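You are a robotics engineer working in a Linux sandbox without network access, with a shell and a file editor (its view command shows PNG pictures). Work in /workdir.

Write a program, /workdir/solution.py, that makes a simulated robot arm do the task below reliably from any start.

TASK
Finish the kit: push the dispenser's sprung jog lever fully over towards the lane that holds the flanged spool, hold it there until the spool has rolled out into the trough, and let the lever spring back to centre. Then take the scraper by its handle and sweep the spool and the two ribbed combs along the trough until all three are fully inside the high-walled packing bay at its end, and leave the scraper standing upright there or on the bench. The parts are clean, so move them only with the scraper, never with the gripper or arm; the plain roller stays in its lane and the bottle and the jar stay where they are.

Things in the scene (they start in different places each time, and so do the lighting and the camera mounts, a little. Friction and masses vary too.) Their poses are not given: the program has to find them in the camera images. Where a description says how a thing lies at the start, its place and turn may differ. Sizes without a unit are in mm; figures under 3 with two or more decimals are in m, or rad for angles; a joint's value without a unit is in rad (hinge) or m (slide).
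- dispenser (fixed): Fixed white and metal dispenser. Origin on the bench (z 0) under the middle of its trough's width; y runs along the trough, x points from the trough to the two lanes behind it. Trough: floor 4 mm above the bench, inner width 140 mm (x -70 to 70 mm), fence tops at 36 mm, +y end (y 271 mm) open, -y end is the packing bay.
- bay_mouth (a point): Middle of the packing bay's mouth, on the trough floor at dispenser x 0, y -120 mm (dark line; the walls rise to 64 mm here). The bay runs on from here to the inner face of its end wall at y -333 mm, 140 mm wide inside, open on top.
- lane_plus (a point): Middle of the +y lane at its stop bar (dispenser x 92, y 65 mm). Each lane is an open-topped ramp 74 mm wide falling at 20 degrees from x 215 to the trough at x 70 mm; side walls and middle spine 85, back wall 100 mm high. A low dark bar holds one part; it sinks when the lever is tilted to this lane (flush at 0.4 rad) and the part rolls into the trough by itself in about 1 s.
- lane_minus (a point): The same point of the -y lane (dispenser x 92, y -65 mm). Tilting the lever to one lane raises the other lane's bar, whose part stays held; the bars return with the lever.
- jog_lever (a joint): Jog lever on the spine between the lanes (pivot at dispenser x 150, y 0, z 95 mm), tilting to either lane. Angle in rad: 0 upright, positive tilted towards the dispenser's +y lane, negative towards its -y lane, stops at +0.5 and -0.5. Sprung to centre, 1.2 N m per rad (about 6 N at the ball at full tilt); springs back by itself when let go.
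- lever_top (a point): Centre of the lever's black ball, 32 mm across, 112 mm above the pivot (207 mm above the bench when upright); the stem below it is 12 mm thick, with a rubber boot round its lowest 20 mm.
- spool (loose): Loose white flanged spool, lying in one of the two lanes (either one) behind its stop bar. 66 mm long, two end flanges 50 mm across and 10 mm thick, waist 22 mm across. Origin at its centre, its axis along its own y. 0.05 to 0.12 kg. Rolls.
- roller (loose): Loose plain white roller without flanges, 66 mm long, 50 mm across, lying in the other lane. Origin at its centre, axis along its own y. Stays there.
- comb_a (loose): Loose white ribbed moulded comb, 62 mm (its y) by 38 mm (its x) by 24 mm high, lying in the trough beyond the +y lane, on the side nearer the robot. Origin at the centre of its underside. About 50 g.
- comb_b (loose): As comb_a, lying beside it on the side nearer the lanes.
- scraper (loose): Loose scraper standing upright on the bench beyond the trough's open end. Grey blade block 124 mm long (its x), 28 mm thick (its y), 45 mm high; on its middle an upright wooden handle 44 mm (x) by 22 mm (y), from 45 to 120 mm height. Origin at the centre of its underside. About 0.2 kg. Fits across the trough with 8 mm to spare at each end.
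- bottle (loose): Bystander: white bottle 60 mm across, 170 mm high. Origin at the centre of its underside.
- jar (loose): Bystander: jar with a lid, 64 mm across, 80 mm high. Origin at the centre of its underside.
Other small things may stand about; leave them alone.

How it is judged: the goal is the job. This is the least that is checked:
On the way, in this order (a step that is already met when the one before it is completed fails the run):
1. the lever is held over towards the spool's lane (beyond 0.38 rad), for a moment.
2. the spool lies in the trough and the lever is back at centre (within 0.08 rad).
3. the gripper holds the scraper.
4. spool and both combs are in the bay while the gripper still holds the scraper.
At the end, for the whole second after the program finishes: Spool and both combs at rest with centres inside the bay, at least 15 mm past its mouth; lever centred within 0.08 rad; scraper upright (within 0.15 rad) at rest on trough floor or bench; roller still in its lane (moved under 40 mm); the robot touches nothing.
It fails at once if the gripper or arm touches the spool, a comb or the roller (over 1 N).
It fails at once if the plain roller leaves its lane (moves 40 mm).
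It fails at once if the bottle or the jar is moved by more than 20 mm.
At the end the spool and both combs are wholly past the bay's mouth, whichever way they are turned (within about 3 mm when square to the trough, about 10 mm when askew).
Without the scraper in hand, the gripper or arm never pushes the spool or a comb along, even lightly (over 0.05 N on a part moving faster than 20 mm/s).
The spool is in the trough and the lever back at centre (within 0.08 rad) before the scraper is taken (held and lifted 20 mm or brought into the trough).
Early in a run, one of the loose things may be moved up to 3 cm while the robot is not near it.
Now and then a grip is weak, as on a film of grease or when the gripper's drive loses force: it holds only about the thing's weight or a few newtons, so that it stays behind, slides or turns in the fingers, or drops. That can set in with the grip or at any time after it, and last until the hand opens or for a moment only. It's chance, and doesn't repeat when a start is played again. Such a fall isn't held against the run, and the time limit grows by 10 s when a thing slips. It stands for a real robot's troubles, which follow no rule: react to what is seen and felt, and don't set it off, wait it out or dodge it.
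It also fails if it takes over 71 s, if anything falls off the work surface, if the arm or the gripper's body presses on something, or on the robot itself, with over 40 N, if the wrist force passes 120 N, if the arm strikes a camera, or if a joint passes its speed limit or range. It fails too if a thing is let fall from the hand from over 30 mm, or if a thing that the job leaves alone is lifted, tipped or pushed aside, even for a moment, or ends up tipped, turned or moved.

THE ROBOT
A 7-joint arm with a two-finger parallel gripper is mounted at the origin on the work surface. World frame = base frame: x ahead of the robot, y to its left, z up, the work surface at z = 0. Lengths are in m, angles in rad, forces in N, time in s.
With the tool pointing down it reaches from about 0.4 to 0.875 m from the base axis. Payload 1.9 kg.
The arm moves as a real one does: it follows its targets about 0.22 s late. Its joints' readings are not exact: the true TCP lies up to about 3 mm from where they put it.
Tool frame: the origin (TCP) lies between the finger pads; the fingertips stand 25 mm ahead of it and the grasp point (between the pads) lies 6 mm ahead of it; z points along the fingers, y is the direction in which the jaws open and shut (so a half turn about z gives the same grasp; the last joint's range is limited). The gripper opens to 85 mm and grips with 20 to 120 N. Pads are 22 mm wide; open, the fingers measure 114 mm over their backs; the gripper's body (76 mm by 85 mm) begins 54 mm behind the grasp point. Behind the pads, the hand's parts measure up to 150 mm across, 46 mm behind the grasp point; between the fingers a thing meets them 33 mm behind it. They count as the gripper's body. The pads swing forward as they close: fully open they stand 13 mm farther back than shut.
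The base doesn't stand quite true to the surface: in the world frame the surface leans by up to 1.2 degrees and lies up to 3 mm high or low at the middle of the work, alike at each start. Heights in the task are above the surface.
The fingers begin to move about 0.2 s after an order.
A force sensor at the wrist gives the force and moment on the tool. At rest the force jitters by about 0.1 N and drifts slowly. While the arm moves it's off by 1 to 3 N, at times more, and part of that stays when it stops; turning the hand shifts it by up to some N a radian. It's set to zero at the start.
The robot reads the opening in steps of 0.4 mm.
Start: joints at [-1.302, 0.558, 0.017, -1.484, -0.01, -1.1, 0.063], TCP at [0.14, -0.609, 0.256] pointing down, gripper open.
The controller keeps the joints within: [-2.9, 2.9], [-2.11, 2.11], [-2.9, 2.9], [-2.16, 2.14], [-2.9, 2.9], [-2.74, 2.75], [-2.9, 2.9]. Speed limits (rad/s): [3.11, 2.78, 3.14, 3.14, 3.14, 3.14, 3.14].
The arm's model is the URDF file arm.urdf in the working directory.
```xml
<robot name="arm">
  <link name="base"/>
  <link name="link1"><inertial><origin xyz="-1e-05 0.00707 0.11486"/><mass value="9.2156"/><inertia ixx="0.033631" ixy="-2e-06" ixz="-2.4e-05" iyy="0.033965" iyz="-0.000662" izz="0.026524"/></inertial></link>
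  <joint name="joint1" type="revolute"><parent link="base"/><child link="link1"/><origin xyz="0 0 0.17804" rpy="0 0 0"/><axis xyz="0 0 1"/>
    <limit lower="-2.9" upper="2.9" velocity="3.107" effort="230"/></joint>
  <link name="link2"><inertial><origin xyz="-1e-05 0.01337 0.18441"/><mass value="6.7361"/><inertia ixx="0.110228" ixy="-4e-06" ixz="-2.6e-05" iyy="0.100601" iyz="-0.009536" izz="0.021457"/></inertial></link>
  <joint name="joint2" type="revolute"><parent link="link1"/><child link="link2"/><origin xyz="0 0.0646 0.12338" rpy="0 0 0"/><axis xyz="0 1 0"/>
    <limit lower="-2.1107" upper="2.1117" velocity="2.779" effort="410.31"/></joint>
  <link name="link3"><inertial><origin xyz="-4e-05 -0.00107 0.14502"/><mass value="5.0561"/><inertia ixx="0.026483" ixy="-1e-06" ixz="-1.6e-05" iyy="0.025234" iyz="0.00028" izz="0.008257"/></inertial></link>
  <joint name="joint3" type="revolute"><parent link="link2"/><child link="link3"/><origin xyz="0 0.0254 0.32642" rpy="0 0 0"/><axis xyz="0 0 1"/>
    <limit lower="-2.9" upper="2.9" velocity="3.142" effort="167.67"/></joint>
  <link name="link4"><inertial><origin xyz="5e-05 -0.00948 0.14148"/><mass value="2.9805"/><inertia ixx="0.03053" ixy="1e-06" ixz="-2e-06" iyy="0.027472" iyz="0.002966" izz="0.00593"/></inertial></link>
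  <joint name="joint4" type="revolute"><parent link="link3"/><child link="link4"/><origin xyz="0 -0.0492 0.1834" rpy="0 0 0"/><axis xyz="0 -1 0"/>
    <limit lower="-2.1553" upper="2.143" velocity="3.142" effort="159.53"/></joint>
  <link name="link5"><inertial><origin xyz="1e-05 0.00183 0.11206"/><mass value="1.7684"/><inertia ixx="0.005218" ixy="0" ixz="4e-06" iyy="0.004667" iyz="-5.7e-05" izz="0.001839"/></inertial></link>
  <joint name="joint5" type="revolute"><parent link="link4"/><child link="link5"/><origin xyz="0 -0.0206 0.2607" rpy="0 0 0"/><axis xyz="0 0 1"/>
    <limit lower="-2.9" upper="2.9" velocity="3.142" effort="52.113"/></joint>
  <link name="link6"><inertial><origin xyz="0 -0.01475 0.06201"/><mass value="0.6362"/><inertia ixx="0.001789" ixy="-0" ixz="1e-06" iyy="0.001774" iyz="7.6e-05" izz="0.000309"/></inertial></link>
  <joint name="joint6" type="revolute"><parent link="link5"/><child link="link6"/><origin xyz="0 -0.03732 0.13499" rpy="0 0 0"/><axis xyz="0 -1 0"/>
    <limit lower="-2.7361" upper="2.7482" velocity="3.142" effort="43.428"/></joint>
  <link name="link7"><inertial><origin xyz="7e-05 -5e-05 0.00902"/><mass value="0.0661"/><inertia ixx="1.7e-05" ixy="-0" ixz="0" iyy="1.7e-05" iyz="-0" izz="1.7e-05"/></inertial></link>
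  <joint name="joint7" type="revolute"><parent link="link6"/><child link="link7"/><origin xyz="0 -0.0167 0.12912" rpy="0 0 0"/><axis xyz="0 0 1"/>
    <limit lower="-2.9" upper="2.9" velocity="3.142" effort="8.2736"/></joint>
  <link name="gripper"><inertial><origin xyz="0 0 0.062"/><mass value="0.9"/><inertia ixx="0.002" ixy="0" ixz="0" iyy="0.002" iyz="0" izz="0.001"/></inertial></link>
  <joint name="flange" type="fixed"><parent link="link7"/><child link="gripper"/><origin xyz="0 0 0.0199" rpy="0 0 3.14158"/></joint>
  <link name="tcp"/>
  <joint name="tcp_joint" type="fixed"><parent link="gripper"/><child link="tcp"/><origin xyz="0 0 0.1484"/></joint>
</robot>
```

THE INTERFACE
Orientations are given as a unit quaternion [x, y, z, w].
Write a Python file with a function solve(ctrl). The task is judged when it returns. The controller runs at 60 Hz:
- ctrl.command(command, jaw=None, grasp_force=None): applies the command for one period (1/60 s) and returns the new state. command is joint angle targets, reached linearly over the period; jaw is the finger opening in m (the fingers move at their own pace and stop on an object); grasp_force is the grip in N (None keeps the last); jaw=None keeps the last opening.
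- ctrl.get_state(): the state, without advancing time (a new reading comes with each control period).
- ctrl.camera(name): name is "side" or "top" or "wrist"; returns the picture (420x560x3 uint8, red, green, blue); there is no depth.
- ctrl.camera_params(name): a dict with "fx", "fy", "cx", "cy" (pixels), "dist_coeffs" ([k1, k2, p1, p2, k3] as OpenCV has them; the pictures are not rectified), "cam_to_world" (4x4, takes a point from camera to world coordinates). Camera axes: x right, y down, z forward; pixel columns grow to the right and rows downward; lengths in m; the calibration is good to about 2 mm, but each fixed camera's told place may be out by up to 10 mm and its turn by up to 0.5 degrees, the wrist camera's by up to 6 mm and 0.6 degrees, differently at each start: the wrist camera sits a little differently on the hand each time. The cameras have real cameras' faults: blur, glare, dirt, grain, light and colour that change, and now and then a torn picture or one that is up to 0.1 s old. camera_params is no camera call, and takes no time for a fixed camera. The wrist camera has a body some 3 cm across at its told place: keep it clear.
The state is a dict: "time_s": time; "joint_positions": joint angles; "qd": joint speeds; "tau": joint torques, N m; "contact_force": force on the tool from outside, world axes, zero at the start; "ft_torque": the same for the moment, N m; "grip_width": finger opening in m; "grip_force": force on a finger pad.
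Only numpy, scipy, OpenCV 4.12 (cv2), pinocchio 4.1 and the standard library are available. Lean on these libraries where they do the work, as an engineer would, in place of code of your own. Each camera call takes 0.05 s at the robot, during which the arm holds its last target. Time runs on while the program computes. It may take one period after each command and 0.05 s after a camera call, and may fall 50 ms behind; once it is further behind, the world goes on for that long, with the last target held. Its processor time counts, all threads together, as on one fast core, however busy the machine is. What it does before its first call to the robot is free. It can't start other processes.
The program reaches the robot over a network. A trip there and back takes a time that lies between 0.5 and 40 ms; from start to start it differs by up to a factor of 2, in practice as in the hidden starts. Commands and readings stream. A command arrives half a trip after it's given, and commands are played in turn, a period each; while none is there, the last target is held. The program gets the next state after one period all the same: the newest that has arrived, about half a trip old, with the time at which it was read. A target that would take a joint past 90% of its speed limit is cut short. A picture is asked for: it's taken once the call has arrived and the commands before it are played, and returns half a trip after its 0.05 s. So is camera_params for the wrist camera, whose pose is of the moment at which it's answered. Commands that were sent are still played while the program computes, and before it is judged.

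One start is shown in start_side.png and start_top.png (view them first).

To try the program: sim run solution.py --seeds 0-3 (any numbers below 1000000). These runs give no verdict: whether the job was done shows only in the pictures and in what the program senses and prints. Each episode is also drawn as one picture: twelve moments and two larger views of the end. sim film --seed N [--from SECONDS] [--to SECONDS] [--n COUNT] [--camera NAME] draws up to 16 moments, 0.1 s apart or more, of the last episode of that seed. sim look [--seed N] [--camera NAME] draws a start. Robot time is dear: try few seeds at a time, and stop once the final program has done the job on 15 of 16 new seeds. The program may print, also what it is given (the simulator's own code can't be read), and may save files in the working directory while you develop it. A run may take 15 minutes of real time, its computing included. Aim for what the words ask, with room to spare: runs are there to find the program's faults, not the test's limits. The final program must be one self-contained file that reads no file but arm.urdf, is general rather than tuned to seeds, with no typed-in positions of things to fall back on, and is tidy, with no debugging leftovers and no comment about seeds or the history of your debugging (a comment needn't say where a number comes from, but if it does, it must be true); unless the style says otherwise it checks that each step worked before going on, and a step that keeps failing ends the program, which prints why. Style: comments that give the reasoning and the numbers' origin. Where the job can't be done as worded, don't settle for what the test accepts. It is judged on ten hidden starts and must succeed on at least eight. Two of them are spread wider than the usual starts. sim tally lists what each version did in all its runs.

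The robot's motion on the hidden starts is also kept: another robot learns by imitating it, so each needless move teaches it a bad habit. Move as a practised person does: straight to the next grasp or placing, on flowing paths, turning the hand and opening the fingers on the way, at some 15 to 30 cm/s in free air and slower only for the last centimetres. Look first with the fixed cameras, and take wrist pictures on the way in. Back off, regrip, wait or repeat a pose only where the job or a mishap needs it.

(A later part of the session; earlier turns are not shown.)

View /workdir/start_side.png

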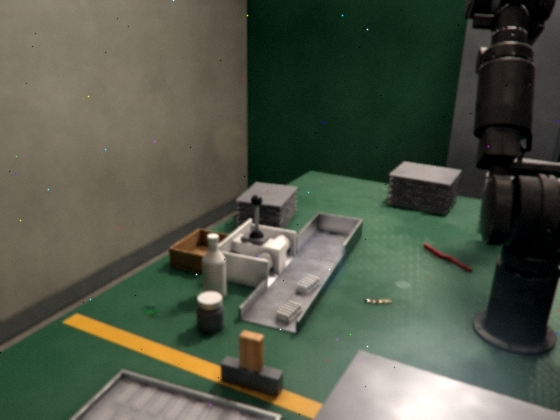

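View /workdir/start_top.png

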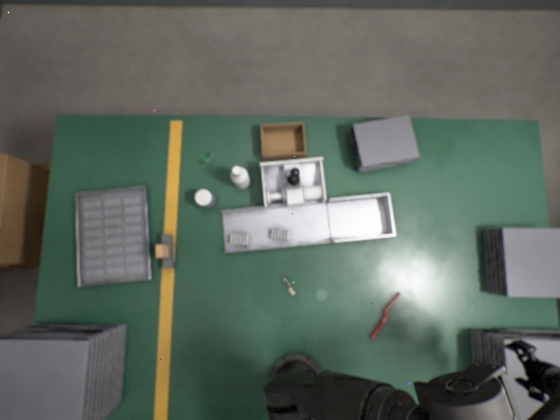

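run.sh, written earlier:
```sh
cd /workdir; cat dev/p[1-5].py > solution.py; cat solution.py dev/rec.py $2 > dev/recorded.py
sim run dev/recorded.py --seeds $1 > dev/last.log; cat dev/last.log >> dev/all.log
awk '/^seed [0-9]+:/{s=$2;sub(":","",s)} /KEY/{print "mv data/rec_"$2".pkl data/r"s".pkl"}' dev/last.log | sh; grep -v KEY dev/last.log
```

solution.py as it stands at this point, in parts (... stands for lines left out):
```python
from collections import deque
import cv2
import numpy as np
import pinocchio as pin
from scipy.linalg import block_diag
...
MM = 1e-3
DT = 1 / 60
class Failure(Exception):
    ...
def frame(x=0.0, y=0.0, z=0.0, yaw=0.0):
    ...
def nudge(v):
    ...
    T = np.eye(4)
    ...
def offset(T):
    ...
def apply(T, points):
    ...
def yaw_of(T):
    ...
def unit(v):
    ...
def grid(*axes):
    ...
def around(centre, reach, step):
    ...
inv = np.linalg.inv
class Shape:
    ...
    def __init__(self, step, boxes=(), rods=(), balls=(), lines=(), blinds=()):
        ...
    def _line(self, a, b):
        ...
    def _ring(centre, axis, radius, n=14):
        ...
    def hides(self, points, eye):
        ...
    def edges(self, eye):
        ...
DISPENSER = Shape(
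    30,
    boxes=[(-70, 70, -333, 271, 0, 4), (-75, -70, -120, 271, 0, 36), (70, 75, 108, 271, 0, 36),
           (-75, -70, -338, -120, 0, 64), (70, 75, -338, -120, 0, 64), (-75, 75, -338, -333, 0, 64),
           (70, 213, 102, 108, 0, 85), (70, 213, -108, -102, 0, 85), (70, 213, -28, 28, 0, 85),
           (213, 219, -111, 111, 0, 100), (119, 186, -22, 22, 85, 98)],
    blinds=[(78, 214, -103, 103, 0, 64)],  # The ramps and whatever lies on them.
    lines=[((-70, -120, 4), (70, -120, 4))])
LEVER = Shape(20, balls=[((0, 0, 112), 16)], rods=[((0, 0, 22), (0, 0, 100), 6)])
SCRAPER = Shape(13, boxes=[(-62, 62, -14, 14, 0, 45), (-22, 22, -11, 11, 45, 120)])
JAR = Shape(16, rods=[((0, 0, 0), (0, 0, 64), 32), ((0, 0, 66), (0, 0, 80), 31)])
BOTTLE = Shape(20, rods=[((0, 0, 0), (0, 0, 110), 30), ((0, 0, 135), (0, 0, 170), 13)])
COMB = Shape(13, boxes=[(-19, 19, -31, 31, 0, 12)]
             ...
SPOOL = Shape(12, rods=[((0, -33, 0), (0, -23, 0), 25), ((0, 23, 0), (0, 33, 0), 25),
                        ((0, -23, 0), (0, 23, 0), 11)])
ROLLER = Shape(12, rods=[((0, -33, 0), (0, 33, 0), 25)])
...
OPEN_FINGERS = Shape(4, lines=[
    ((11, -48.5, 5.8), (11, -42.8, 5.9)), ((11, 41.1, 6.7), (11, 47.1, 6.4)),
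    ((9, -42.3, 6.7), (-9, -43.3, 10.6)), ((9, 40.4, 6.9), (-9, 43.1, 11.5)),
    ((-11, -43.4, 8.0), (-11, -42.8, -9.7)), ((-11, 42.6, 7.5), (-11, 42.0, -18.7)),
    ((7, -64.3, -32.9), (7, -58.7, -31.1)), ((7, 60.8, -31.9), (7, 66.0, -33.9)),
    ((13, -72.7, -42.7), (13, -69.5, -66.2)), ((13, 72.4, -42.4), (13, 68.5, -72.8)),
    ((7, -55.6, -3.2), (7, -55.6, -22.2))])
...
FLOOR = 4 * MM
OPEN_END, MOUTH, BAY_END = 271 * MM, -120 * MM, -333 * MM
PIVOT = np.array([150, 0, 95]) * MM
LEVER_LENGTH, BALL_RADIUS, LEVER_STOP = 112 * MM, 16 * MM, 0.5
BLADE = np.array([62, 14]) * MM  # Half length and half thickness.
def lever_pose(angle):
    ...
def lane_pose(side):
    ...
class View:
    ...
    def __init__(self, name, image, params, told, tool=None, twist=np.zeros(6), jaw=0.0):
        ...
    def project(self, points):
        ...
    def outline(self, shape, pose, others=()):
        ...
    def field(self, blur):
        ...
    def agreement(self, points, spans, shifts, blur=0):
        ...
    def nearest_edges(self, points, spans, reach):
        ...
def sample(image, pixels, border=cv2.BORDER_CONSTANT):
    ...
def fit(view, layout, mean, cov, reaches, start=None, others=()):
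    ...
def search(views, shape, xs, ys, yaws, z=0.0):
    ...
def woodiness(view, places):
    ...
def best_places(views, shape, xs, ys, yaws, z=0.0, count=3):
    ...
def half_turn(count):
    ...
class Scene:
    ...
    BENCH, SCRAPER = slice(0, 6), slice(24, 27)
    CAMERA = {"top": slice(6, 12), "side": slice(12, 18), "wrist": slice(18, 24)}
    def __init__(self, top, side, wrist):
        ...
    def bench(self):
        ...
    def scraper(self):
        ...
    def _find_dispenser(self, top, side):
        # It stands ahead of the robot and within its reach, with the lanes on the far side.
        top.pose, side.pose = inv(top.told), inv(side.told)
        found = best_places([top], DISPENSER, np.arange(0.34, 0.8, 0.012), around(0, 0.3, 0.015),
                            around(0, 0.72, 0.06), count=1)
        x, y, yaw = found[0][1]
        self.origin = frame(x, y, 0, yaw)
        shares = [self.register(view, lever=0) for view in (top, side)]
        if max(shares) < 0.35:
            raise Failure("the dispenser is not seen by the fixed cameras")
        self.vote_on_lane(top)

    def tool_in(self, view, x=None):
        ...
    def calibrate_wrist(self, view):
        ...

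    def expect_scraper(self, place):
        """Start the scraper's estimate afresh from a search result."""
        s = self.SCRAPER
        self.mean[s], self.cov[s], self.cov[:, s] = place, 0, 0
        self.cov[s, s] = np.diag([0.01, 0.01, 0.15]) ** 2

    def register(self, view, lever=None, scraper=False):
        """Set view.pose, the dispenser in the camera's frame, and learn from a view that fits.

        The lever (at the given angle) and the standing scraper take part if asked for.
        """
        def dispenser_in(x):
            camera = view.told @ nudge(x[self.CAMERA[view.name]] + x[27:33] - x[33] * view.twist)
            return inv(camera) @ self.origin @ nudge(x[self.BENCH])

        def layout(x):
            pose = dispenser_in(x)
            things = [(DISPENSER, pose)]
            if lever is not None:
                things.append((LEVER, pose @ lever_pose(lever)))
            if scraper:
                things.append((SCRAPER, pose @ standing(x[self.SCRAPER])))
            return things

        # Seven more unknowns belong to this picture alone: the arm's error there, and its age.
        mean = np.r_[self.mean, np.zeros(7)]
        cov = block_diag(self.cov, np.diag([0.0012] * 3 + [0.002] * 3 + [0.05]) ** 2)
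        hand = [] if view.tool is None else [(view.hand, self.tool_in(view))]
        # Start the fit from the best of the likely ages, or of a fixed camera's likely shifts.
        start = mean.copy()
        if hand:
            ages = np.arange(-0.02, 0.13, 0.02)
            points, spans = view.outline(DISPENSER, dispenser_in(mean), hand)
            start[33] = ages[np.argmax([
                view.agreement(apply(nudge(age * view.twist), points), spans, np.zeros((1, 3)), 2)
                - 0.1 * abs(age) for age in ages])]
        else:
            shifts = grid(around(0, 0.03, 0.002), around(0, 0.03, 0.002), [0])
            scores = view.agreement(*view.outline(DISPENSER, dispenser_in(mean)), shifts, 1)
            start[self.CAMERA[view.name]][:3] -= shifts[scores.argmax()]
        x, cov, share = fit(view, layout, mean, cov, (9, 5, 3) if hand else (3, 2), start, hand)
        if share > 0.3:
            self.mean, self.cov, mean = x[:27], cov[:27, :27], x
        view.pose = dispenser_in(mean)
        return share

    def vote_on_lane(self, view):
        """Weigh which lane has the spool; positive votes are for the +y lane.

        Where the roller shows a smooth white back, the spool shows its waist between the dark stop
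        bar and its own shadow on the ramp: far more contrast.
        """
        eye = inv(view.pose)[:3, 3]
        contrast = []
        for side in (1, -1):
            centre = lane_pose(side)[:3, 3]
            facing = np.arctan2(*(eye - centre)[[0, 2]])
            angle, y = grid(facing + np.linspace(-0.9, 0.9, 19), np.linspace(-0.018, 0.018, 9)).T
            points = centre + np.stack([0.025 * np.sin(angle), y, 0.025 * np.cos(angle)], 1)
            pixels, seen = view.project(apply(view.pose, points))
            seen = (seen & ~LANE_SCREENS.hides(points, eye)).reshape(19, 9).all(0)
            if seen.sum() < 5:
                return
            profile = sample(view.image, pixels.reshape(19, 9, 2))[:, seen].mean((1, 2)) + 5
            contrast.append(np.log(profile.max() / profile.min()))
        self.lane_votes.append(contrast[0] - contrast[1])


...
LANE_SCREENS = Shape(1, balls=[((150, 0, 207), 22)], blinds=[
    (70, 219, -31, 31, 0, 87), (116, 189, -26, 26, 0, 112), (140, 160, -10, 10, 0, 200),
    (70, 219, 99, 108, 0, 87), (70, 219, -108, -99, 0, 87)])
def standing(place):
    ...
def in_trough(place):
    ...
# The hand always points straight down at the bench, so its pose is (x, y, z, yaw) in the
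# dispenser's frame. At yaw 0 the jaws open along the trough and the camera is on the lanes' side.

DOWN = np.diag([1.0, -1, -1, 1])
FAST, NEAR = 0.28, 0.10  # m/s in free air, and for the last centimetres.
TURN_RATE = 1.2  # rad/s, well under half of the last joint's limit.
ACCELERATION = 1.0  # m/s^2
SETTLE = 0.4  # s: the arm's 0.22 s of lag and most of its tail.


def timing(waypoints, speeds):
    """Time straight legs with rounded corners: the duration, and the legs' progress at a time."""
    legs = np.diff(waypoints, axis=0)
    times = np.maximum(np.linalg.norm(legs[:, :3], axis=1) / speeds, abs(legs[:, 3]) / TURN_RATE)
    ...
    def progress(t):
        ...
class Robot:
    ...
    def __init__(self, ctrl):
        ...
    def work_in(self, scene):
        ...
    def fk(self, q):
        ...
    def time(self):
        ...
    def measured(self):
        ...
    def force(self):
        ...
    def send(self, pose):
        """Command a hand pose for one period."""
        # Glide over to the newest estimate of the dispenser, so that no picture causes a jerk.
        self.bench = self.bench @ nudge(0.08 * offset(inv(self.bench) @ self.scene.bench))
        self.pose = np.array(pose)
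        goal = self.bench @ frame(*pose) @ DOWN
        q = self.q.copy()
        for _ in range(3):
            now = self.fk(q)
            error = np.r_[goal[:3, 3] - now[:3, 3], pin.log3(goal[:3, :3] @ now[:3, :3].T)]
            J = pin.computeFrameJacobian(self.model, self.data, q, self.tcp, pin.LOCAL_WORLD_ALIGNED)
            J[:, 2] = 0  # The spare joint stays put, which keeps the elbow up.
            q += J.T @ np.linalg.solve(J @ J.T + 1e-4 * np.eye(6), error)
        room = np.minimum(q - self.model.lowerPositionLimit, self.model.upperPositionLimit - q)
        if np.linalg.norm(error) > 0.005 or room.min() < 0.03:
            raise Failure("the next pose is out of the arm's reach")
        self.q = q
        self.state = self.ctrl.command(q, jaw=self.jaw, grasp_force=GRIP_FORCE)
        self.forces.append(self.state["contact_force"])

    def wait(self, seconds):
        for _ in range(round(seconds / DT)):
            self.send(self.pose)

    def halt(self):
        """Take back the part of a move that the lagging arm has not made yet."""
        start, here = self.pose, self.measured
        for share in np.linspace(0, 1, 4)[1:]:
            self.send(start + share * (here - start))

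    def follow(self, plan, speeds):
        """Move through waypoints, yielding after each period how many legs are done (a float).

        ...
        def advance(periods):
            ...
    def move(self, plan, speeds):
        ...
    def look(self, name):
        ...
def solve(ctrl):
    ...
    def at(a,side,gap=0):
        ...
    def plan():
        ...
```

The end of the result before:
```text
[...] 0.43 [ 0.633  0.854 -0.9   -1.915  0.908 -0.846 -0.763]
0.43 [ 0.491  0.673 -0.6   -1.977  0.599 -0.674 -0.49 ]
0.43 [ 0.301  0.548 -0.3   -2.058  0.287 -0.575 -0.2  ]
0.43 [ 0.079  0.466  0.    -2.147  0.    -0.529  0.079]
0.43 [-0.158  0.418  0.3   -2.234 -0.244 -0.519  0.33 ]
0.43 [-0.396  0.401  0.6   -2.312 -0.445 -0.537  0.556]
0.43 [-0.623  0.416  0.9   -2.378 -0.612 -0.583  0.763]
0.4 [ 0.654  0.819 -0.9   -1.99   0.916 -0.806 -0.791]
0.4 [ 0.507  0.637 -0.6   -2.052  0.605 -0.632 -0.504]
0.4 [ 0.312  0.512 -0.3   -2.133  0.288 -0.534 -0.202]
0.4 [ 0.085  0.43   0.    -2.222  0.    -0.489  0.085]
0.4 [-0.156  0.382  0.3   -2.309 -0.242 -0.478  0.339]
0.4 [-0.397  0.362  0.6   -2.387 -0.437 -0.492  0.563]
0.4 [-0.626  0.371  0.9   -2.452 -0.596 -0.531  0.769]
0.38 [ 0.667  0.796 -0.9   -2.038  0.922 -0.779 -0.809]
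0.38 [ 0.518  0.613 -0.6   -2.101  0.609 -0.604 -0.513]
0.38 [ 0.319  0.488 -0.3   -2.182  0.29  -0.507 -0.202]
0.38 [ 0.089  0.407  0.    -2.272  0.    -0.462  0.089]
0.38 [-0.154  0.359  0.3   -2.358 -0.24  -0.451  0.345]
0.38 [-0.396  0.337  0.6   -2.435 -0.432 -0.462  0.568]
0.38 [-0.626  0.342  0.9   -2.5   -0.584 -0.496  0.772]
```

```bash
cd /workdir; cat > dev/ed.py <<'E'
def sub(f,*pairs):
    s=open(f'dev/{f}.py').read()
    for a,b in zip(pairs[::2],pairs[1::2]):
        assert s.count(a)==1,(f,a,s.count(a)); s=s.replace(a,b)
    open(f'dev/{f}.py','w').write(s)
E
python - <<'E'
exec(open('dev/ed.py').read())
sub('p4','''        q = self.q.copy()
''','''        q = self.q.copy()
        # Nearer than 0.43 m to the base, an upright elbow would fold past its limit. Swinging it
        # aside with the spare joint leaves it 0.1 rad of room down to 0.38 m (by the URDF).
        swivel = -0.9 * np.clip((0.5 - np.hypot(*goal[:2, 3])) / 0.12, 0, 1) ** 2
        q[2] += 0.15 * (swivel - q[2])
''',"J[:, 2] = 0  # The spare joint stays put, which keeps the elbow up.","J[:, 2] = 0",
'''    def halt(self):
        """Take back the part of a move that the lagging arm has not made yet."""
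        start, here = self.pose, self.measured
''','''    def halt(self, ease=(0, 0, 0)):
        """Take back the part of a move that the lagging arm has not made yet, and ease off."""
        self._advance = None
        start, here = self.pose, self.measured + [*ease, 0]
''','SETTLE = 0.4 ','GRIP_FORCE = 45  # N: over 20 times the scraper\'s weight, yet the fingers give way in a jam.\nSETTLE = 0.35 ')
sub('p3','''        self.vote_on_lane(top)
''','''        self.fixed = {view.name: view.pose for view in (top, side)}
''','''    def register(self, view, lever=None, scraper=False):''','''    def register(self, view, lever=None, scraper=False, held=None):''',
'''take part if asked for.
''','''take part if asked for; held is
        the scraper's pose in the tool frame while it is in the hand and blocks the view.
''','''        hand = [] if view.tool is None else [(view.hand, self.tool_in(view))]
''','''        hand = []
        if view.name == "wrist":
            hand.append((view.hand, self.tool_in(view)))
            # The arm's error of up to 3 mm changes from place to place. Letting the dispenser
            # wander a little keeps its estimate true to where the hand is now.
            cov[:6, :6] += np.diag([0.0006] * 3 + [0.001] * 3) ** 2
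        if held is not None:
            hand.append((SCRAPER, self.tool_in(view) @ held))
''','if share > 0.3:','if share > 0.22:',
'''    def vote_on_lane(''','''    def scraper_in_hand(self, view, held, spread):
        """The scraper's pose in the tool frame, fitted from held, and the share that fitted."""
        camera = self.tool_in(view)
        between_pads = frame(z=-inv(held)[2, 3])
        x, _, share = fit(
            view, lambda x: [(SCRAPER, camera @ held @ inv(between_pads) @ nudge(x) @ between_pads)],
            np.zeros(6), np.diag(spread) ** 2, (8, 5, 3), others=[(view.hand, camera)])
        return held @ inv(between_pads) @ nudge(x) @ between_pads, share

    def vote_on_lane(''')
E
cat > dev/p5.py <<'E'


# ---------------------------------------------------------------- carrying the scraper

# Heights of the blade to carry at: just off the bench, where a slip only sets it back on its
# foot, or else about 15 mm over the fences (36 mm), the jar (80 mm) or the bottle (170 mm).
CARRY_HEIGHTS = (0.024, 0.050, 0.095, 0.185)
# Obstacles are upright cylinders (x, y, radius, height); each fence is a row of thin ones.
FENCES = grid([-0.0725, 0.0725], OPEN_END - np.arange(0.0025, 0.13, 0.02), [0.0025], [0.036])


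def blade_gaps(places, obstacles):
    """Distance, seen from above, between the blade at each (x, y, yaw) and each obstacle."""
    dx, dy = np.moveaxis(obstacles[:, :2] - places[..., None, :2], -1, 0)
    c, s = np.cos(places[..., 2:]), np.sin(places[..., 2:])
    return np.hypot(np.maximum(abs(c * dx + s * dy) - BLADE[0], 0),
                    np.maximum(abs(c * dy - s * dx) - BLADE[1], 0)) - obstacles[:, 2]


def entry_place(bystanders):
    """Where the sweep begins: 15 mm outside the trough, or as far out as the bystanders allow."""
    places = grid([0], OPEN_END + BLADE[1] + np.arange(0.015, -0.05, -MM), [0])
    free = blade_gaps(places, bystanders).min(1) > 0.011
    if not free.any():
        raise Failure("there is no room for the scraper at the trough's open end")
    return places[free.argmax()]


def carry_route(start, goal, bystanders):
    """The lowest, then shortest way from start to goal (x, y, yaw): its height and its places."""
    straight = np.linalg.norm(goal[:2] - start[:2])
    # One via point is enough to round the jar. None lies farther out than the two ends, since
    # nothing is known of the bench there.
    vias = np.vstack([(start + goal) / 2, grid(
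        around((start[0] + goal[0]) / 2, 0.14, 0.02), np.linspace(goal[1], start[1], 7),
        start[2] * np.array([0, 0.5, 1]))])
    share = np.linspace(0, 1, 14)[:, None]
    paths = np.concatenate([start + share * (vias - start)[:, None],
                            goal + share * (vias - goal)[:, None]], 1)
    weigh = [1, 1, FAST / TURN_RATE / 2]
    lengths = sum(np.linalg.norm((vias - end) * weigh, axis=1) for end in (start, goal))
    lengths[0] = straight
    obstacles = np.vstack([bystanders, FENCES])
    # Keep 18 mm from everything, or as much as there is at either end.
    wanted = np.minimum(blade_gaps(np.array([start, goal]), obstacles).min(0) - 0.002, 0.018)
    too_near = blade_gaps(paths, obstacles).min(1) < np.maximum(wanted, 0.006)
    for height in CARRY_HEIGHTS:
        free = ~too_near[:, obstacles[:, 3] > height - 0.01].any(1)
        if free.any():
            break
    best = np.where(free, lengths, np.inf).argmin()
    return height, [vias[best], goal] if best else [goal]


# ---------------------------------------------------------------- the job

OPEN, AJAR = 0.085, 0.052  # Jaw openings: round the 32 mm ball, and round the 22 mm handle.
HANDLE = 0.022
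# TCP over the scraper's underside. The pads take the top 33 mm of the handle, and the fingertips
# stay above the jar (80 mm), the bay's walls and the parts.
GRASP_HEIGHT = 0.110
HOVER = 0.205  # TCP height at which the fingertips clear the bottle (170 mm).
SKIM = FLOOR + 0.005  # The blade's height in the sweep: off the floor, far below a comb's top.
# The blade's face ends 20 mm inside the bay, which leaves 193 mm for 190 mm of parts end to end.
SWEEP_END = MOUTH - 0.020 + BLADE[1]
JAM_FORCE = 9  # N; the parts slide with about 2 N and the sensor is off by up to 3 N.


class Slip(Exception):
    """The scraper is not, or no longer, firmly in the hand."""


class Job:
    def __init__(self, ctrl):
        self.robot = Robot(ctrl)
        self.scene = self.side = self.bystanders = None
        self.recent = deque(maxlen=4)  # The last wrist views.
        self.held = self.held_share = self.unloaded = None

    def run(self):
        self.survey()
        self.straddle_lever()
        self.push_lever()
        self.find_loose_things()  # The spool needs this time to roll out anyway.
        self.await_spool()
        self.go_from_lever_to_scraper()
        for _ in range(4):
            try:
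                self.grip()
                self.sweep()
                break
            except Slip as slip:
                print(f"{slip}; taking the scraper again")
                self.return_to_scraper()
        else:
            raise Failure("the scraper keeps slipping")
        self.leave_scraper()
        self.check_kit()

    # ---- looking

    def look_fixed(self, name):
        view = self.robot.look(name)
        view.pose = self.scene.fixed[name]
        return view

    def look_wrist(self, **things):
        view = self.robot.look("wrist")
        self.scene.register(view, **things)
        self.recent.append(view)
        return view

    def survey(self):
        for tries_left in (2, 1, 0):  # A picture may be torn.
            try:
                self.scene = Scene(*(self.robot.look(name) for name in ("top", "side", "wrist")))
                break
            except Failure:
                if not tries_left:
                    raise
        self.robot.work_in(self.scene)

    def find_loose_things(self):
        """Find the scraper, the bottle and the jar on the bench round the trough's open end."""
        xs, ys = np.arange(-0.32, 0.4, 0.008), np.arange(0.1, 0.76, 0.008)
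        for _ in range(3):
            views = [self.look_fixed("top"), self.look_fixed("side")]
            scraper = best_places(views, SCRAPER, xs[xs < 0.28], ys[ys > OPEN_END], half_turn(12))[0]
            bottle = best_places(views, BOTTLE, xs, ys, [0])[0]
            # The bottle's body looks much like the jar, but not the other way round.
            jar = next(found for found in best_places(views, JAR, xs, ys, [0], count=4)
                       if np.linalg.norm(found[1] - bottle[1]) > 0.05)
            print('loose',scraper,bottle,jar)#DBG
            if scraper[0] > 0.4 and min(bottle[0], jar[0]) > 0.25:
                self.scene.expect_scraper(scraper[1])
                self.bystanders = np.array([[*jar[1][:2], 0.032, 0.08], [*bottle[1][:2], 0.03, 0.17]])
                return
        raise Failure("the scraper, the bottle and the jar are not all seen")

    def update_bystanders(self):
        """One of them may have been moved by up to 3 cm since it was found."""
        views = [self.look_fixed("side"), *self.recent]
        for row, shape in zip(self.bystanders, (JAR, BOTTLE)):
            xs, ys = (around(v, 0.036, 0.004) for v in row[:2])
            score, place = best_places(views, shape, xs, ys, [0], count=1)[0]
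            print('by',round(score,2),((place[:2]-row[:2])*1e3).round())#DBG
            if score > 0.2:
                row[:2] = place[:2]

    # ---- the lever

    def at_ball(self, angle, gap=0.0):
        """Hand pose with the inside of one open pad on the ball (or gap off it) at a lever angle."""
        x, y, z = apply(lever_pose(self.side * angle), [0, 0, LEVER_LENGTH])
        # The ball starts at the middle of the pad and rolls down it rather than rubbing.
        return np.array([x, y + self.side * (OPEN / 2 - BALL_RADIUS - gap),
                         z - 0.006 + BALL_RADIUS * angle, 0])

    def straddle_lever(self):
        """Put the open fingers on both sides of the ball, finding the spool's lane on the way."""
        robot, scene = self.robot, self.scene
        astride = np.array([*PIVOT[:2], PIVOT[2] + LEVER_LENGTH - 0.004, 0])
        above = astride + [0, 0, 0.07, 0]
        pictures = [0.75, 0.92, 1.25, 1.7]
        for legs in robot.follow([above, astride], [FAST, NEAR]):
            if pictures and legs > pictures[0]:
                del pictures[0]
                scene.vote_on_lane(self.look_wrist(lever=0))
        # The wrong lane would spoil the kit, so in doubt look again from straight over the parts.
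        if not self.lane_is_clear():
            over_lanes = above - [0.11, 0, 0, 0]
            pictures = [1.4, 1.8, 2.1, 2.4, 2.8]
            for legs in robot.follow([above, over_lanes, above, astride], [NEAR, 0.15, 0.15, NEAR]):
                if pictures and legs > pictures[0]:
                    del pictures[0]
                    scene.vote_on_lane(self.look_wrist(lever=0))
            if not self.lane_is_clear():
                raise Failure("the spool cannot be told from the roller")
        self.side = np.sign(sum(scene.lane_votes))

    def lane_is_clear(self):
        votes = np.array(self.scene.lane_votes)
        print('votes',votes.round(2))#DBG
        return abs(votes.sum()) > max(0.3, 0.6 * abs(votes).sum())

    def push_lever(self):
        """Push the lever over, creeping through the last 3 mm until its stop is felt."""
        robot = self.robot
        unloaded = robot.force

        def resistance():
            return -self.side * (robot.force - unloaded)[1]

        angles = (0, LEVER_STOP / 2, LEVER_STOP - 0.03, LEVER_STOP + 0.08)
        for _ in robot.follow([self.at_ball(a) for a in angles], [NEAR, NEAR, NEAR, 0.01]):
            if resistance() > 8:  # The spring alone gives about 6 N.
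                robot.halt(ease=(0, -self.side * 0.5 * MM, 0))
                break
        short = self.side * (self.at_ball(LEVER_STOP) - robot.measured)[1]
        print('lever',round(short*1e3,1),resistance().round(1),robot.time)#DBG
        if short > 0.008 or resistance() < 2:  # 8 mm short is 0.42 rad: the bar is still flush.
            robot.move([self.at_ball(0, gap=0.01)], [NEAR])
            raise Failure("the lever did not go over to its stop")

    def await_spool(self):
        """Hold the lever until the spool's outline fits the trough better than its lane."""
        deadline = self.robot.time + 5
        while self.robot.time < deadline:
            views = [self.look_fixed("side")]
            x, y, z = lane_pose(self.side)[:3, 3]
            in_lane = search(views, SPOOL, around(x, 0.004, 0.002), around(y, 0.004, 0.002), [0], z)
            out = search(views, SPOOL, around(0, 0.045, 0.003), around(y, 0.03, 0.003),
                         around(0, 0.5, 0.25), FLOOR + 0.025)
            print('spool',in_lane[1].max().round(2),out[1].max().round(2),out[0][out[1].argmax()].round(3))#DBG
            if out[1].max() > in_lane[1].max():
                return
            self.robot.wait(0.1)
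        self.robot.move([self.at_ball(0, gap=0.01)], [NEAR])
        raise Failure("the spool did not roll out")

    def check_lever(self):
        """Check on the way past that the lever has sprung back."""
        angles = around(0, LEVER_STOP, 0.02)
        for _ in range(3):
            view = self.look_wrist()
            scores = [view.agreement(*view.outline(LEVER, view.pose @ lever_pose(angle)),
                                     np.zeros((1, 3)), 2) for angle in angles]
            print('centre',angles[np.argmax(scores)],np.max(scores).round(2))#DBG
            if abs(angles[np.argmax(scores)]) < 0.07:
                return
        raise Failure("the lever did not spring back to centre")

    # ---- taking the scraper

    def over_scraper(self, height):
        x, y, yaw = self.scene.scraper
        return np.array([x, y, FLOOR * in_trough((x, y)) + height, yaw])

    def spot_scraper(self, views, reach, turn):
        """Search round the scraper's last known place; says whether it was found standing."""
        x, y, yaw = self.scene.scraper
        score, place = best_places(views, SCRAPER, around(x, reach, 0.004), around(y, reach, 0.004),
                                   around(yaw, turn, 0.15), FLOOR * in_trough((x, y)), count=1)[0]
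        print('spot',round(score,2),((place-self.scene.scraper)*1e3).round())#DBG
        if score > 0.42:
            self.scene.expect_scraper(place)
        return score > 0.42

    def go_from_lever_to_scraper(self):
        """Let the lever back, rise off it and come down round the scraper's handle, in one move.

        The pad leads the lever back: let go at full tilt, it might swing over to the roller's lane.
        """
        robot = self.robot

        def plan():
            return [self.at_ball(LEVER_STOP / 2), self.at_ball(0, gap=0.008),
                    self.at_ball(0, gap=0.02) + [0, 0, 0.065, 0],
                    self.over_scraper(HOVER), self.over_scraper(GRASP_HEIGHT)]

        pictures, lever_checked, spotted = [3.65, 3.92, 4.25, 4.6], False, False
        for legs in robot.follow(plan, [0.13, 0.13, 0.2, FAST, NEAR]):
            if legs > 3.05 and not lever_checked:
                self.check_lever()
                lever_checked = True
            elif pictures and legs > pictures[0]:
                del pictures[0]
                robot.jaw = AJAR
                view = self.look_wrist(scraper=spotted)
                # It may have been moved by 3 cm, which is more than a fit can bridge.
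                spotted = spotted or self.spot_scraper([view], 0.044, 0.3)
        if not spotted:
            robot.move([self.over_scraper(HOVER)], [NEAR])
            self.approach_afresh()

    def approach_afresh(self):
        """With the hand open near the scraper, look for it and put the fingers round its handle."""
        robot = self.robot
        for reach, turn in ((0.02, 0.3), (0.12, 1.5), (0.12, 1.5)):
            if self.spot_scraper([self.look_wrist(), self.look_fixed("side")], reach, turn):
                break
            robot.move([[*robot.pose[:2], max(robot.pose[2], HOVER), robot.pose[3]]], [0.15])
            robot.wait(SETTLE)
        else:
            raise Failure("the scraper is not seen standing; it may have fallen over")
        self.look_wrist(scraper=True)
        goal = self.over_scraper(GRASP_HEIGHT)
        if np.linalg.norm((goal - robot.pose)[:2]) < 0.025:  # The handle is between the fingers.
            robot.move([goal], [NEAR])
        else:
            clear = max(robot.pose[2], goal[2] + 0.05)
            robot.move([[*robot.pose[:2], clear, robot.pose[3]], [*goal[:2], clear, goal[3]], goal],
                       [0.15, 0.2, NEAR])

    def grip(self):
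        """Close on the handle and measure how the scraper sits in the hand."""
        robot = self.robot
        robot.wait(0.1)  # With the fingers' own delay, the arm has arrived when they touch.
        robot.jaw = 0.0
        robot.wait(0.2)
        self.unloaded, deadline = robot.force, robot.time + 1
        self.update_bystanders()
        while robot.time < deadline and not self.grip_is_firm():
            robot.wait(DT)
        self.held = inv(frame(*robot.measured) @ DOWN) @ standing(self.scene.scraper)
        print('held0',offset(DOWN@self.held).round(4))#DBG
        if not self.grip_is_firm():
            raise Slip("the fingers have no firm hold of the handle")
        # The pads have squared and centred it. It still stands, so mostly its x is open to doubt.
        squared = DOWN @ frame(x=self.held[0, 3], z=-self.held[2, 3])
        self.held, self.held_share = self.scene.scraper_in_hand(
            robot.look("wrist"), squared, [0.003, 0.001, 0.001, 0.005, 0.005, 0.01])
        print('held1',offset(DOWN@self.held).round(4),self.held_share,robot.time)#DBG

    def grip_is_firm(self):
        state = self.robot.state
        return abs(state["grip_width"] - HANDLE) < 0.004 and state["grip_force"] > GRIP_FORCE / 3

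    def check_hold(self):
        """Raise Slip if two pictures running show the scraper displaced in the hand."""
        corners = grid([-BLADE[0], BLADE[0]], [0], [0])
        for _ in range(2):
            seen, share = self.scene.scraper_in_hand(
                self.look_wrist(held=self.held), self.held, [0.005, 0.001, 0.008, 0.02, 0.08, 0.02])
            moved = np.linalg.norm(apply(seen, corners) - apply(self.held, corners), axis=1).max()
            print('h %.1f/%.2f'%(moved*1e3,share),end=' ')#DBG
            if moved < 0.005 and share > 0.5 * self.held_share:
                return
        self.robot.halt()
        raise Slip("the scraper has moved in the fingers")

    def return_to_scraper(self):
        """After a slip: stand the scraper down if it is still held, let go and line up again."""
        robot = self.robot
        place = self.blade_place()
        if robot.state["grip_width"] > HANDLE / 2:
            self.touch_down(0.025)
        self.let_go()
        self.scene.expect_scraper(place)
        self.approach_afresh()

    # ---- sweeping

    def blade_place(self):
        pose = frame(*self.robot.measured) @ DOWN @ self.held
        return np.array([*pose[:2, 3], yaw_of(pose)])

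    def holding_at(self, place, height):
        """The hand pose that puts the blade at (x, y, yaw) and a height over the bench."""
        x, y, yaw = place
        return np.array([*apply(frame(x, y, height, yaw), -(DOWN @ self.held)[:3, 3]), yaw])

    def carry(self, steps):
        """Take the blade through (place, height, speed) steps, minding the grip and the force.

        Returns False if it stopped against something.
        """
        robot = self.robot
        plan = [self.holding_at(place, height) for place, height, _ in steps]
        # The first picture comes as soon as the lagging arm has lifted far enough to show a slip.
        started = robot.time
        picture_due = started + 0.4
        for _ in robot.follow(plan, [speed for *_, speed in steps]):
            # Closing fingers press the scraper on the bench; that force goes with the lift.
            if robot.time > started + 0.6 and np.linalg.norm(robot.force - self.unloaded) > JAM_FORCE:
                print('JAM',robot.time,robot.force,self.blade_place())#DBG
                robot.halt()
                return False
            if not self.grip_is_firm():
                robot.halt()
                raise Slip("the grip has given way")
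            if robot.time > picture_due:
                self.check_hold()
                picture_due = robot.time + 0.5
        return True

    def steps_to_trough(self):
        start = self.blade_place()
        if in_trough(start - [0, BLADE[1], 0]):
            return [(start, SKIM, NEAR)]
        entry = entry_place(self.bystanders)
        height, places = carry_route(start, entry, self.bystanders)
        print('route',start.round(3),height,np.round(places,3).tolist())#DBG
        return [(start, height, NEAR), *((place, height, 0.2) for place in places),
                (entry, SKIM, 0.06)]

    def sweep(self):
        """Bring the blade in behind the combs and push everything into the bay in one stroke."""
        steps = self.steps_to_trough()
        for slant in (0, 0.3, -0.3, 0.45, -0.45):
            # Slowly in between the fences, and slowly at the end, where the parts may meet the end
            # wall and the spool should not be sent rolling.
            y = steps[-1][0][1]
            marks = [(y - 0.025, slant, 0.06), (SWEEP_END + 0.03, 0, 0.05 if slant else 0.12)]
            steps += [((0, y, yaw), SKIM, speed) for y, yaw, speed in marks
                      if SWEEP_END + 0.01 < y <= marks[0][0]]
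            steps.append(((0, SWEEP_END, 0), FLOOR + 0.003, 0.035))
            if self.carry(steps):
                return
            y = self.blade_place()[1]
            if y - BLADE[1] < MOUTH - 0.006:  # Inside the bay, with the parts against its end wall.
                return
            # Wedged parts come loose when they are pushed again with the blade at a slant.
            print("the sweep met resistance; backing off and pushing again")
            steps = [((0, y + 0.025, 0), SKIM, NEAR)]
        raise Failure("the parts stay jammed in the trough")

    def touch_down(self, speed):
        """Lower the scraper until the floor or the bench is felt to carry it."""
        robot = self.robot
        goal = robot.pose.copy()
        goal[2] = self.holding_at((0, 0, 0), FLOOR * in_trough(self.blade_place()) - 0.005)[2]
        for _ in robot.follow([goal], [speed]):
            if (robot.force - self.unloaded)[2] > 1:
                robot.halt(ease=(0, 0, 0.3 * MM))
                break
        print('down',(frame(*robot.measured)@DOWN@self.held)[:3,3].round(4),(robot.force-self.unloaded).round(1))#DBG

    def let_go(self):
        robot = self.robot
        robot.jaw, deadline = AJAR, robot.time + 1.5
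        while robot.state["grip_width"] < HANDLE + 0.008:
            if robot.time > deadline:
                raise Failure("the fingers do not open")
            robot.wait(DT)

    def leave_scraper(self):
        """Leave it standing in the bay's mouth, where it also keeps the spool from rolling out."""
        self.touch_down(0.008)
        self.scene.expect_scraper(self.blade_place())
        self.let_go()
        self.robot.move([self.robot.pose + [0, 0, 0.07, 0]], [0.18])
        self.robot.wait(SETTLE)

    def check_kit(self):
        for _ in range(4):
            self.look_wrist();self.look_fixed('side');self.robot.wait(.15)
        self.spot_scraper([self.look_wrist(), self.look_fixed("side")], .012, .15)


def solve(ctrl):
    try:
        Job(ctrl).run()
    except Failure as failure:
        print(f"Stopped: {failure}.")
    else:
        print("Done: the spool and both combs are in the bay.")
E
time sh dev/run.sh 0-4
```

```text
seed 0: ran (24.77 s, 0.81 s of it while the program computed)
  peaks (forces smoothed over 0.04 s; joint_speed as a share of its limit): {'wrist_N': 83.97, 'joint_speed': 0.2}
  printed:
    votes [-0.64 -0.45]
    lever -3.2 12.6 6.0917
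    loose (np.float64(0.784289894356786), array([-0.106     ,  0.428     ,  0.78539816])) (np.float64(0.6949264124072153), array([0.248, 0.258, 0.   ])) (np.float64(0.6869541144436108), array([0.15 , 0.356, 0.   ]))
    spool 0.06 0.46 [ 0.045 -0.065  0.   ]
    centre -0.02 0.22
    spot 0.79 [5. 7. 0.]
    by 0.6 [4. 0.]
    by 0.5 [ 4. -2.]
    held0 [-3.000e-04  3.000e-04 -1.108e-01  0.000e+00  0.000e+00  1.000e-04]
    held1 [-0.0009  0.0008 -0.1111  0.0011 -0.0008  0.0016] 0.70087355 11.25
    route [-0.104  0.436  0.826] 0.024 [[0.0, 0.3, 0.0]]
    h 3.3/0.80 h 0.9/0.59 h 2.1/0.60 h 5.5/0.61 h 6.5/0.56 the scraper has moved in the fingers; taking the scraper again
    down [-0.0005  0.2295  0.0026] [-0.   0.3 -2. ]
    spot 0.83 [-1.  2. 50.]
    by 0.54 [1. 0.]
    by 0.16 [-12.   6.]
    held0 [-0.0015 -0.0016 -0.1106  0.     -0.     -0.001 ]
    held1 [-1.800e-03 -1.000e-04 -1.113e-01 -1.100e-03  1.400e-03 -4.100e-03] 0.5286929 15.8333
    h 5.8/0.56 h 6.3/0.57 the scraper has moved in the fingers; taking the scraper again
    down [-0.0005  0.2184  0.0038] [ 0.5  0.  -1.7]
    spot 0.79 [1. 3. 0.]
    by 0.56 [0. 1.]
    by 0.16 [-12.   6.]
    held0 [-2.000e-04 -1.000e-04 -1.098e-01  0.000e+00  0.000e+00  1.100e-03]
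    held1 [-0.0004  0.0004 -0.1102 -0.0012 -0.0005 -0.0017] 0.5340303 18.5333
    h 6.9/0.63 h 8.3/0.47 the scraper has moved in the fingers; taking the scraper again
    down [-0.0017  0.2106  0.0046] [-0.   0.3 -1.5]
    spot 0.75 [ 1.  2. 50.]
    by 0.55 [ 0. -1.]
    by 0.16 [-12.   6.]
    held0 [ 0.0018  0.0004 -0.109   0.     -0.     -0.001 ]
    held1 [ 0.002   0.0003 -0.1095 -0.0002  0.0003 -0.0025] 0.44470042 21.2417
    h 10.0/0.51 h 10.4/0.46 the scraper has moved in the fingers; taking the scraper again
    down [0.003  0.1996 0.0021] [-0.8 -1.1  3.9]
    spot 0.74 [ 1.  2. 50.]
    Stopped: the scraper keeps slipping.
    end at 23.4
seed 1: ran (13.64 s, 0.88 s of it while the program computed)
  peaks (forces smoothed over 0.04 s; joint_speed as a share of its limit): {'wrist_N': 5.8, 'joint_speed': 0.2}
  printed:
    votes [ 0.19 -0.08 -0.64]
    votes [ 0.19 -0.08 -0.64  0.07 -0.69 -0.51 -0.54 -0.56]
    lever -6.3 3.2 10.2083
    loose (np.float64(0.7552041968162), array([ 0.06      ,  0.382     , -0.43633231])) (np.float64(0.6109420093142417), array([0.152, 0.172, 0.   ])) (np.float64(0.4736250751416546), array([-0.112,  0.626,  0.   ]))
    spool 0.11 0.78 [ 0.033 -0.071  0.   ]
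    centre -0.1 0.1
    centre -0.1 0.16
    centre -0.08 0.22
    Stopped: the lever did not spring back to centre.
    end at 12.3
seed 2: ran (26.67 s, 0.78 s of it while the program computed)
  peaks (forces smoothed over 0.04 s; joint_speed as a share of its limit): {'wrist_N': 56.9, 'joint_speed': 0.25}
  printed:
    votes [-0.39 -0.53 -0.54]
    lever -1.4 10.1 5.95
    loose (np.float64(0.716183475167733), array([-0.206     ,  0.564     , -0.08726646])) (np.float64(0.5998135504982123), array([0.118, 0.396, 0.   ])) (np.float64(0.5556232897645452), array([0.024, 0.492, 0.   ]))
    spool 0.08 0.6 [ 0.045 -0.068  0.   ]
    centre 0.0 0.28
    spot 0.83 [   0.    8. -100.]
    by 0.29 [ 5. -2.]
    by 0.24 [ 1. -3.]
    held0 [-4.000e-04 -1.000e-04 -1.107e-01  0.000e+00  0.000e+00  1.800e-03]
    held1 [-0.0021  0.0003 -0.1107  0.0002 -0.0007  0.0008] 0.5844746 11.6417
    route [-0.208  0.571 -0.145] 0.024 [[0.0, 0.3, 0.0]]
    h 5.4/0.60 h 7.3/0.60 the scraper has moved in the fingers; taking the scraper again
    down [-0.1944  0.5611  0.0006] [ 0.   0.  -2.6]
    spot 0.77 [-4.  7.  0.]
    by 0.11 [-1. -8.]
    by 0.14 [-3.  1.]
    held0 [ 1.000e-04  6.000e-04 -1.092e-01  0.000e+00 -0.000e+00 -2.300e-03]
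    held1 [-1.000e-04  3.000e-04 -1.091e-01 -8.000e-04 -5.000e-04 -1.600e-03] 0.5578585 15.0917
    route [-0.194  0.561 -0.118] 0.024 [[0.0, 0.3, 0.0]]
    h 7.5/0.66 h 6.9/0.59 the scraper has moved in the fingers; taking the scraper again
    down [-1.789e-01  5.516e-01 -2.000e-04] [-7.3 -3.3 46. ]
    spot 0.77 [-4.  6.  0.]
    by 0.11 [  0. -10.]
    by 0.14 [-3.  1.]
    held0 [ 0.0003  0.0004 -0.109   0.     -0.     -0.0003]
    held1 [ 0.0002  0.0002 -0.109  -0.0029 -0.0004  0.0025] 0.55281407 18.7333
    route [-0.179  0.552 -0.096] 0.024 [[0.0, 0.3, 0.0]]
    h 7.2/0.65 h 7.1/0.59 the scraper has moved in the fingers; taking the scraper again
    down [-1.616e-01  5.394e-01 -5.000e-04] [-5.6 -3.4 40.8]
    spot 0.77 [-4.  6.  0.]
    by 0.11 [-1. -7.]
    by 0.14 [-3.  1.]
    held0 [ 0.0013  0.     -0.1088  0.     -0.     -0.0009]
    held1 [ 1.200e-03  1.000e-04 -1.088e-01 -3.700e-03 -5.000e-04  2.900e-03] 0.5828374 22.3583
    route [-0.161  0.54  -0.08 ] 0.024 [[0.0, 0.3, 0.0]]
    h 6.6/0.73 h 6.9/0.66 the scraper has moved in the fingers; taking the scraper again
    down [-1.451e-01  5.279e-01 -3.000e-04] [-6.  -3.  42.3]
    spot 0.8 [-5.  6.  0.]
    Stopped: the scraper keeps slipping.
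    end at 25.3
seed 3: ran (26.2 s, 0.86 s of it while the program computed)
  peaks (forces smoothed over 0.04 s; joint_speed as a share of its limit): {'wrist_N': 45.97, 'joint_speed': 0.3}
  printed:
    votes [-0.6  -0.79 -0.68]
    lever -2.3 10.0 6.0417
    loose (np.float64(0.8670099810894354), array([ 2.77555756e-16,  6.02000000e-01, -8.72664626e-01])) (np.float64(0.5172106193652596), array([0.252, 0.372, 0.   ])) (np.float64(0.6125761041939461), array([0.14 , 0.478, 0.   ]))
    spool 0.2 0.38 [ 0.045 -0.074  0.5  ]
    centre -0.02 0.33
    spot 0.38 [  23.  -33. -150.]
    spot 0.61 [ 17. -31. 150.]
    by 0.59 [0. 1.]
    by 0.18 [-5. -1.]
    held0 [ 3.000e-04 -1.000e-04 -1.098e-01  0.000e+00 -0.000e+00 -0.000e+00]
    the fingers have no firm hold of the handle; taking the scraper again
    spot 0.75 [ -23.   22. -150.]
    by 0.59 [-1. -1.]
    by 0.11 [ 0. -2.]
    held0 [ 0.0002 -0.0004 -0.1109  0.     -0.     -0.0013]
    held1 [-0.0011  0.     -0.1111  0.003   0.001  -0.0006] 0.3973602 14.8667
    route [ 0.002  0.599 -0.881] 0.024 [[0.0, 0.3, 0.0]]
    h 7.3/0.53 h 7.0/0.52 the scraper has moved in the fingers; taking the scraper again
    down [0.0024 0.587  0.001 ] [ 0.4 -0.5 -1.9]
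    spot 0.86 [-3. 15.  0.]
    by 0.39 [-7.  4.]
    by 0.12 [-4.  3.]
    held0 [-0.      0.001  -0.1081  0.      0.      0.0003]
    held1 [-0.      0.0005 -0.1086  0.0013  0.0029  0.0021] 0.5950193 18.2583
    route [-0.004  0.593 -0.806] 0.024 [[0.0, 0.3, 0.0]]
    h 8.2/0.68 h 10.1/0.71 the scraper has moved in the fingers; taking the scraper again
    down [-0.0008  0.5835 -0.0006] [-0.2 -0.1 -2.4]
    spot 0.87 [2. 6. 0.]
    by 0.4 [0. 0.]
    by 0.12 [-1. -2.]
    held0 [ 0.0003  0.0007 -0.1093  0.     -0.     -0.0003]
    held1 [-1.000e-04  4.000e-04 -1.097e-01  7.000e-04  2.500e-03  2.900e-03] 0.5776554 21.8333
    route [-0.001  0.584 -0.744] 0.024 [[0.0, 0.3, 0.0]]
    h 7.8/0.69 h 11.0/0.71 the scraper has moved in the fingers; taking the scraper again
    down [ 0.0034  0.5691 -0.0006] [-6.2 -1.  38.6]
    spot 0.82 [1. 7. 0.]
    Stopped: the scraper keeps slipping.
    end at 24.9
seed 4: ran (29.74 s, 0.72 s of it while the program computed)
  peaks (forces smoothed over 0.04 s; joint_speed as a share of its limit): {'wrist_N': 49.8, 'joint_speed': 0.22}
  printed:
    votes [-0.16 -0.09]
    votes [-0.16 -0.09 -0.13 -0.26 -0.5  -0.51 -0.24]
    lever 2.0 8.4 8.9833
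    loose (np.float64(0.7796235887833851), array([-0.088     ,  0.334     , -0.08726646])) (np.float64(0.6637324015923018), array([0.136, 0.192, 0.   ])) (np.float64(0.6635898162714565), array([0.05 , 0.338, 0.   ]))
    spool 0.07 0.58 [ 0.003 -0.077  0.   ]
    centre 0.0 0.28
    spot 0.42 [  12.   -4. -150.]
    spot 0.65 [   0.    7. -150.]
    by 0.46 [3. 5.]
    by 0.25 [-2.  2.]
    held0 [ 0.000e+00 -5.000e-04 -1.107e-01  0.000e+00  0.000e+00  1.000e-04]
    held1 [-0.0018 -0.     -0.1106 -0.      0.0011  0.0018] 0.5281058 13.7417
    route [-0.091  0.34  -0.096] 0.05 [[-0.025, 0.295, -0.096], [0.0, 0.286, 0.0]]
    h 5.6/0.62 h 8.7/0.58 the scraper has moved in the fingers; taking the scraper again
    down [-0.0923  0.3397 -0.0006] [-5.8 -2.2 38.4]
    spot 0.63 [0. 0. 0.]
    by 0.54 [ 0. -1.]
    by 0.09 [ 4. -6.]
    held0 [ 0.0002  0.0002 -0.1091  0.      0.      0.0002]
    held1 [ 1.000e-04  2.000e-04 -1.094e-01 -2.900e-03 -3.000e-04  2.000e-04] 0.60017866 17.5333
    route [-0.092  0.34  -0.094] 0.05 [[-0.026, 0.294, -0.094], [0.0, 0.285, 0.0]]
    h 7.1/0.65 h 11.3/0.54 the scraper has moved in the fingers; taking the scraper again
    down [-9.260e-02  3.394e-01 -3.000e-04] [-5.5 -3.4 38.9]
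    spot 0.62 [ 0. -1.  0.]
    by 0.53 [1. 1.]
    by 0.09 [ 1. -4.]
    held0 [ 0.0004  0.0007 -0.1088  0.      0.      0.0011]
    held1 [ 0.0008  0.0002 -0.109  -0.0016  0.0003  0.0018] 0.5152171 21.375
    route [-0.092  0.339 -0.088] 0.05 [[-0.026, 0.295, -0.088], [0.0, 0.286, 0.0]]
    h 7.7/0.64 h 5.7/0.59 the scraper has moved in the fingers; taking the scraper again
    down [-0.0929  0.3393 -0.0004] [-6.5 -3.3 39.4]
    spot 0.57 [-5.  0.  0.]
    by 0.53 [0. 0.]
    by 0.09 [ 1. -4.]
    held0 [-0.0004  0.0002 -0.1099  0.     -0.     -0.0002]
    held1 [ 1.300e-03  1.000e-04 -1.103e-01 -2.400e-03  2.000e-04  6.000e-04] 0.62864584 25.2333
    route [-0.093  0.339 -0.067] 0.05 [[-0.047, 0.295, -0.033], [0.0, 0.286, 0.0]]
    h 6.3/0.65 h 6.1/0.57 the scraper has moved in the fingers; taking the scraper again
    down [-0.0949  0.3382 -0.0004] [-6.7 -2.3 36.5]
    spot 0.55 [-8. -1.  0.]
    Stopped: the scraper keeps slipping.
    end at 28.4
seed 0 drawn, picture: /workdir/pics/film_20_0.png
seed 1 drawn, picture: /workdir/pics/film_20_1.png
seed 2 drawn, picture: /workdir/pics/film_20_2.png
seed 3 drawn, picture: /workdir/pics/film_20_3.png
seed 4 drawn, picture: /workdir/pics/film_20_4.png
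5 run

real	2m8.155s
user	0m0.069s
sys	0m0.051s
```

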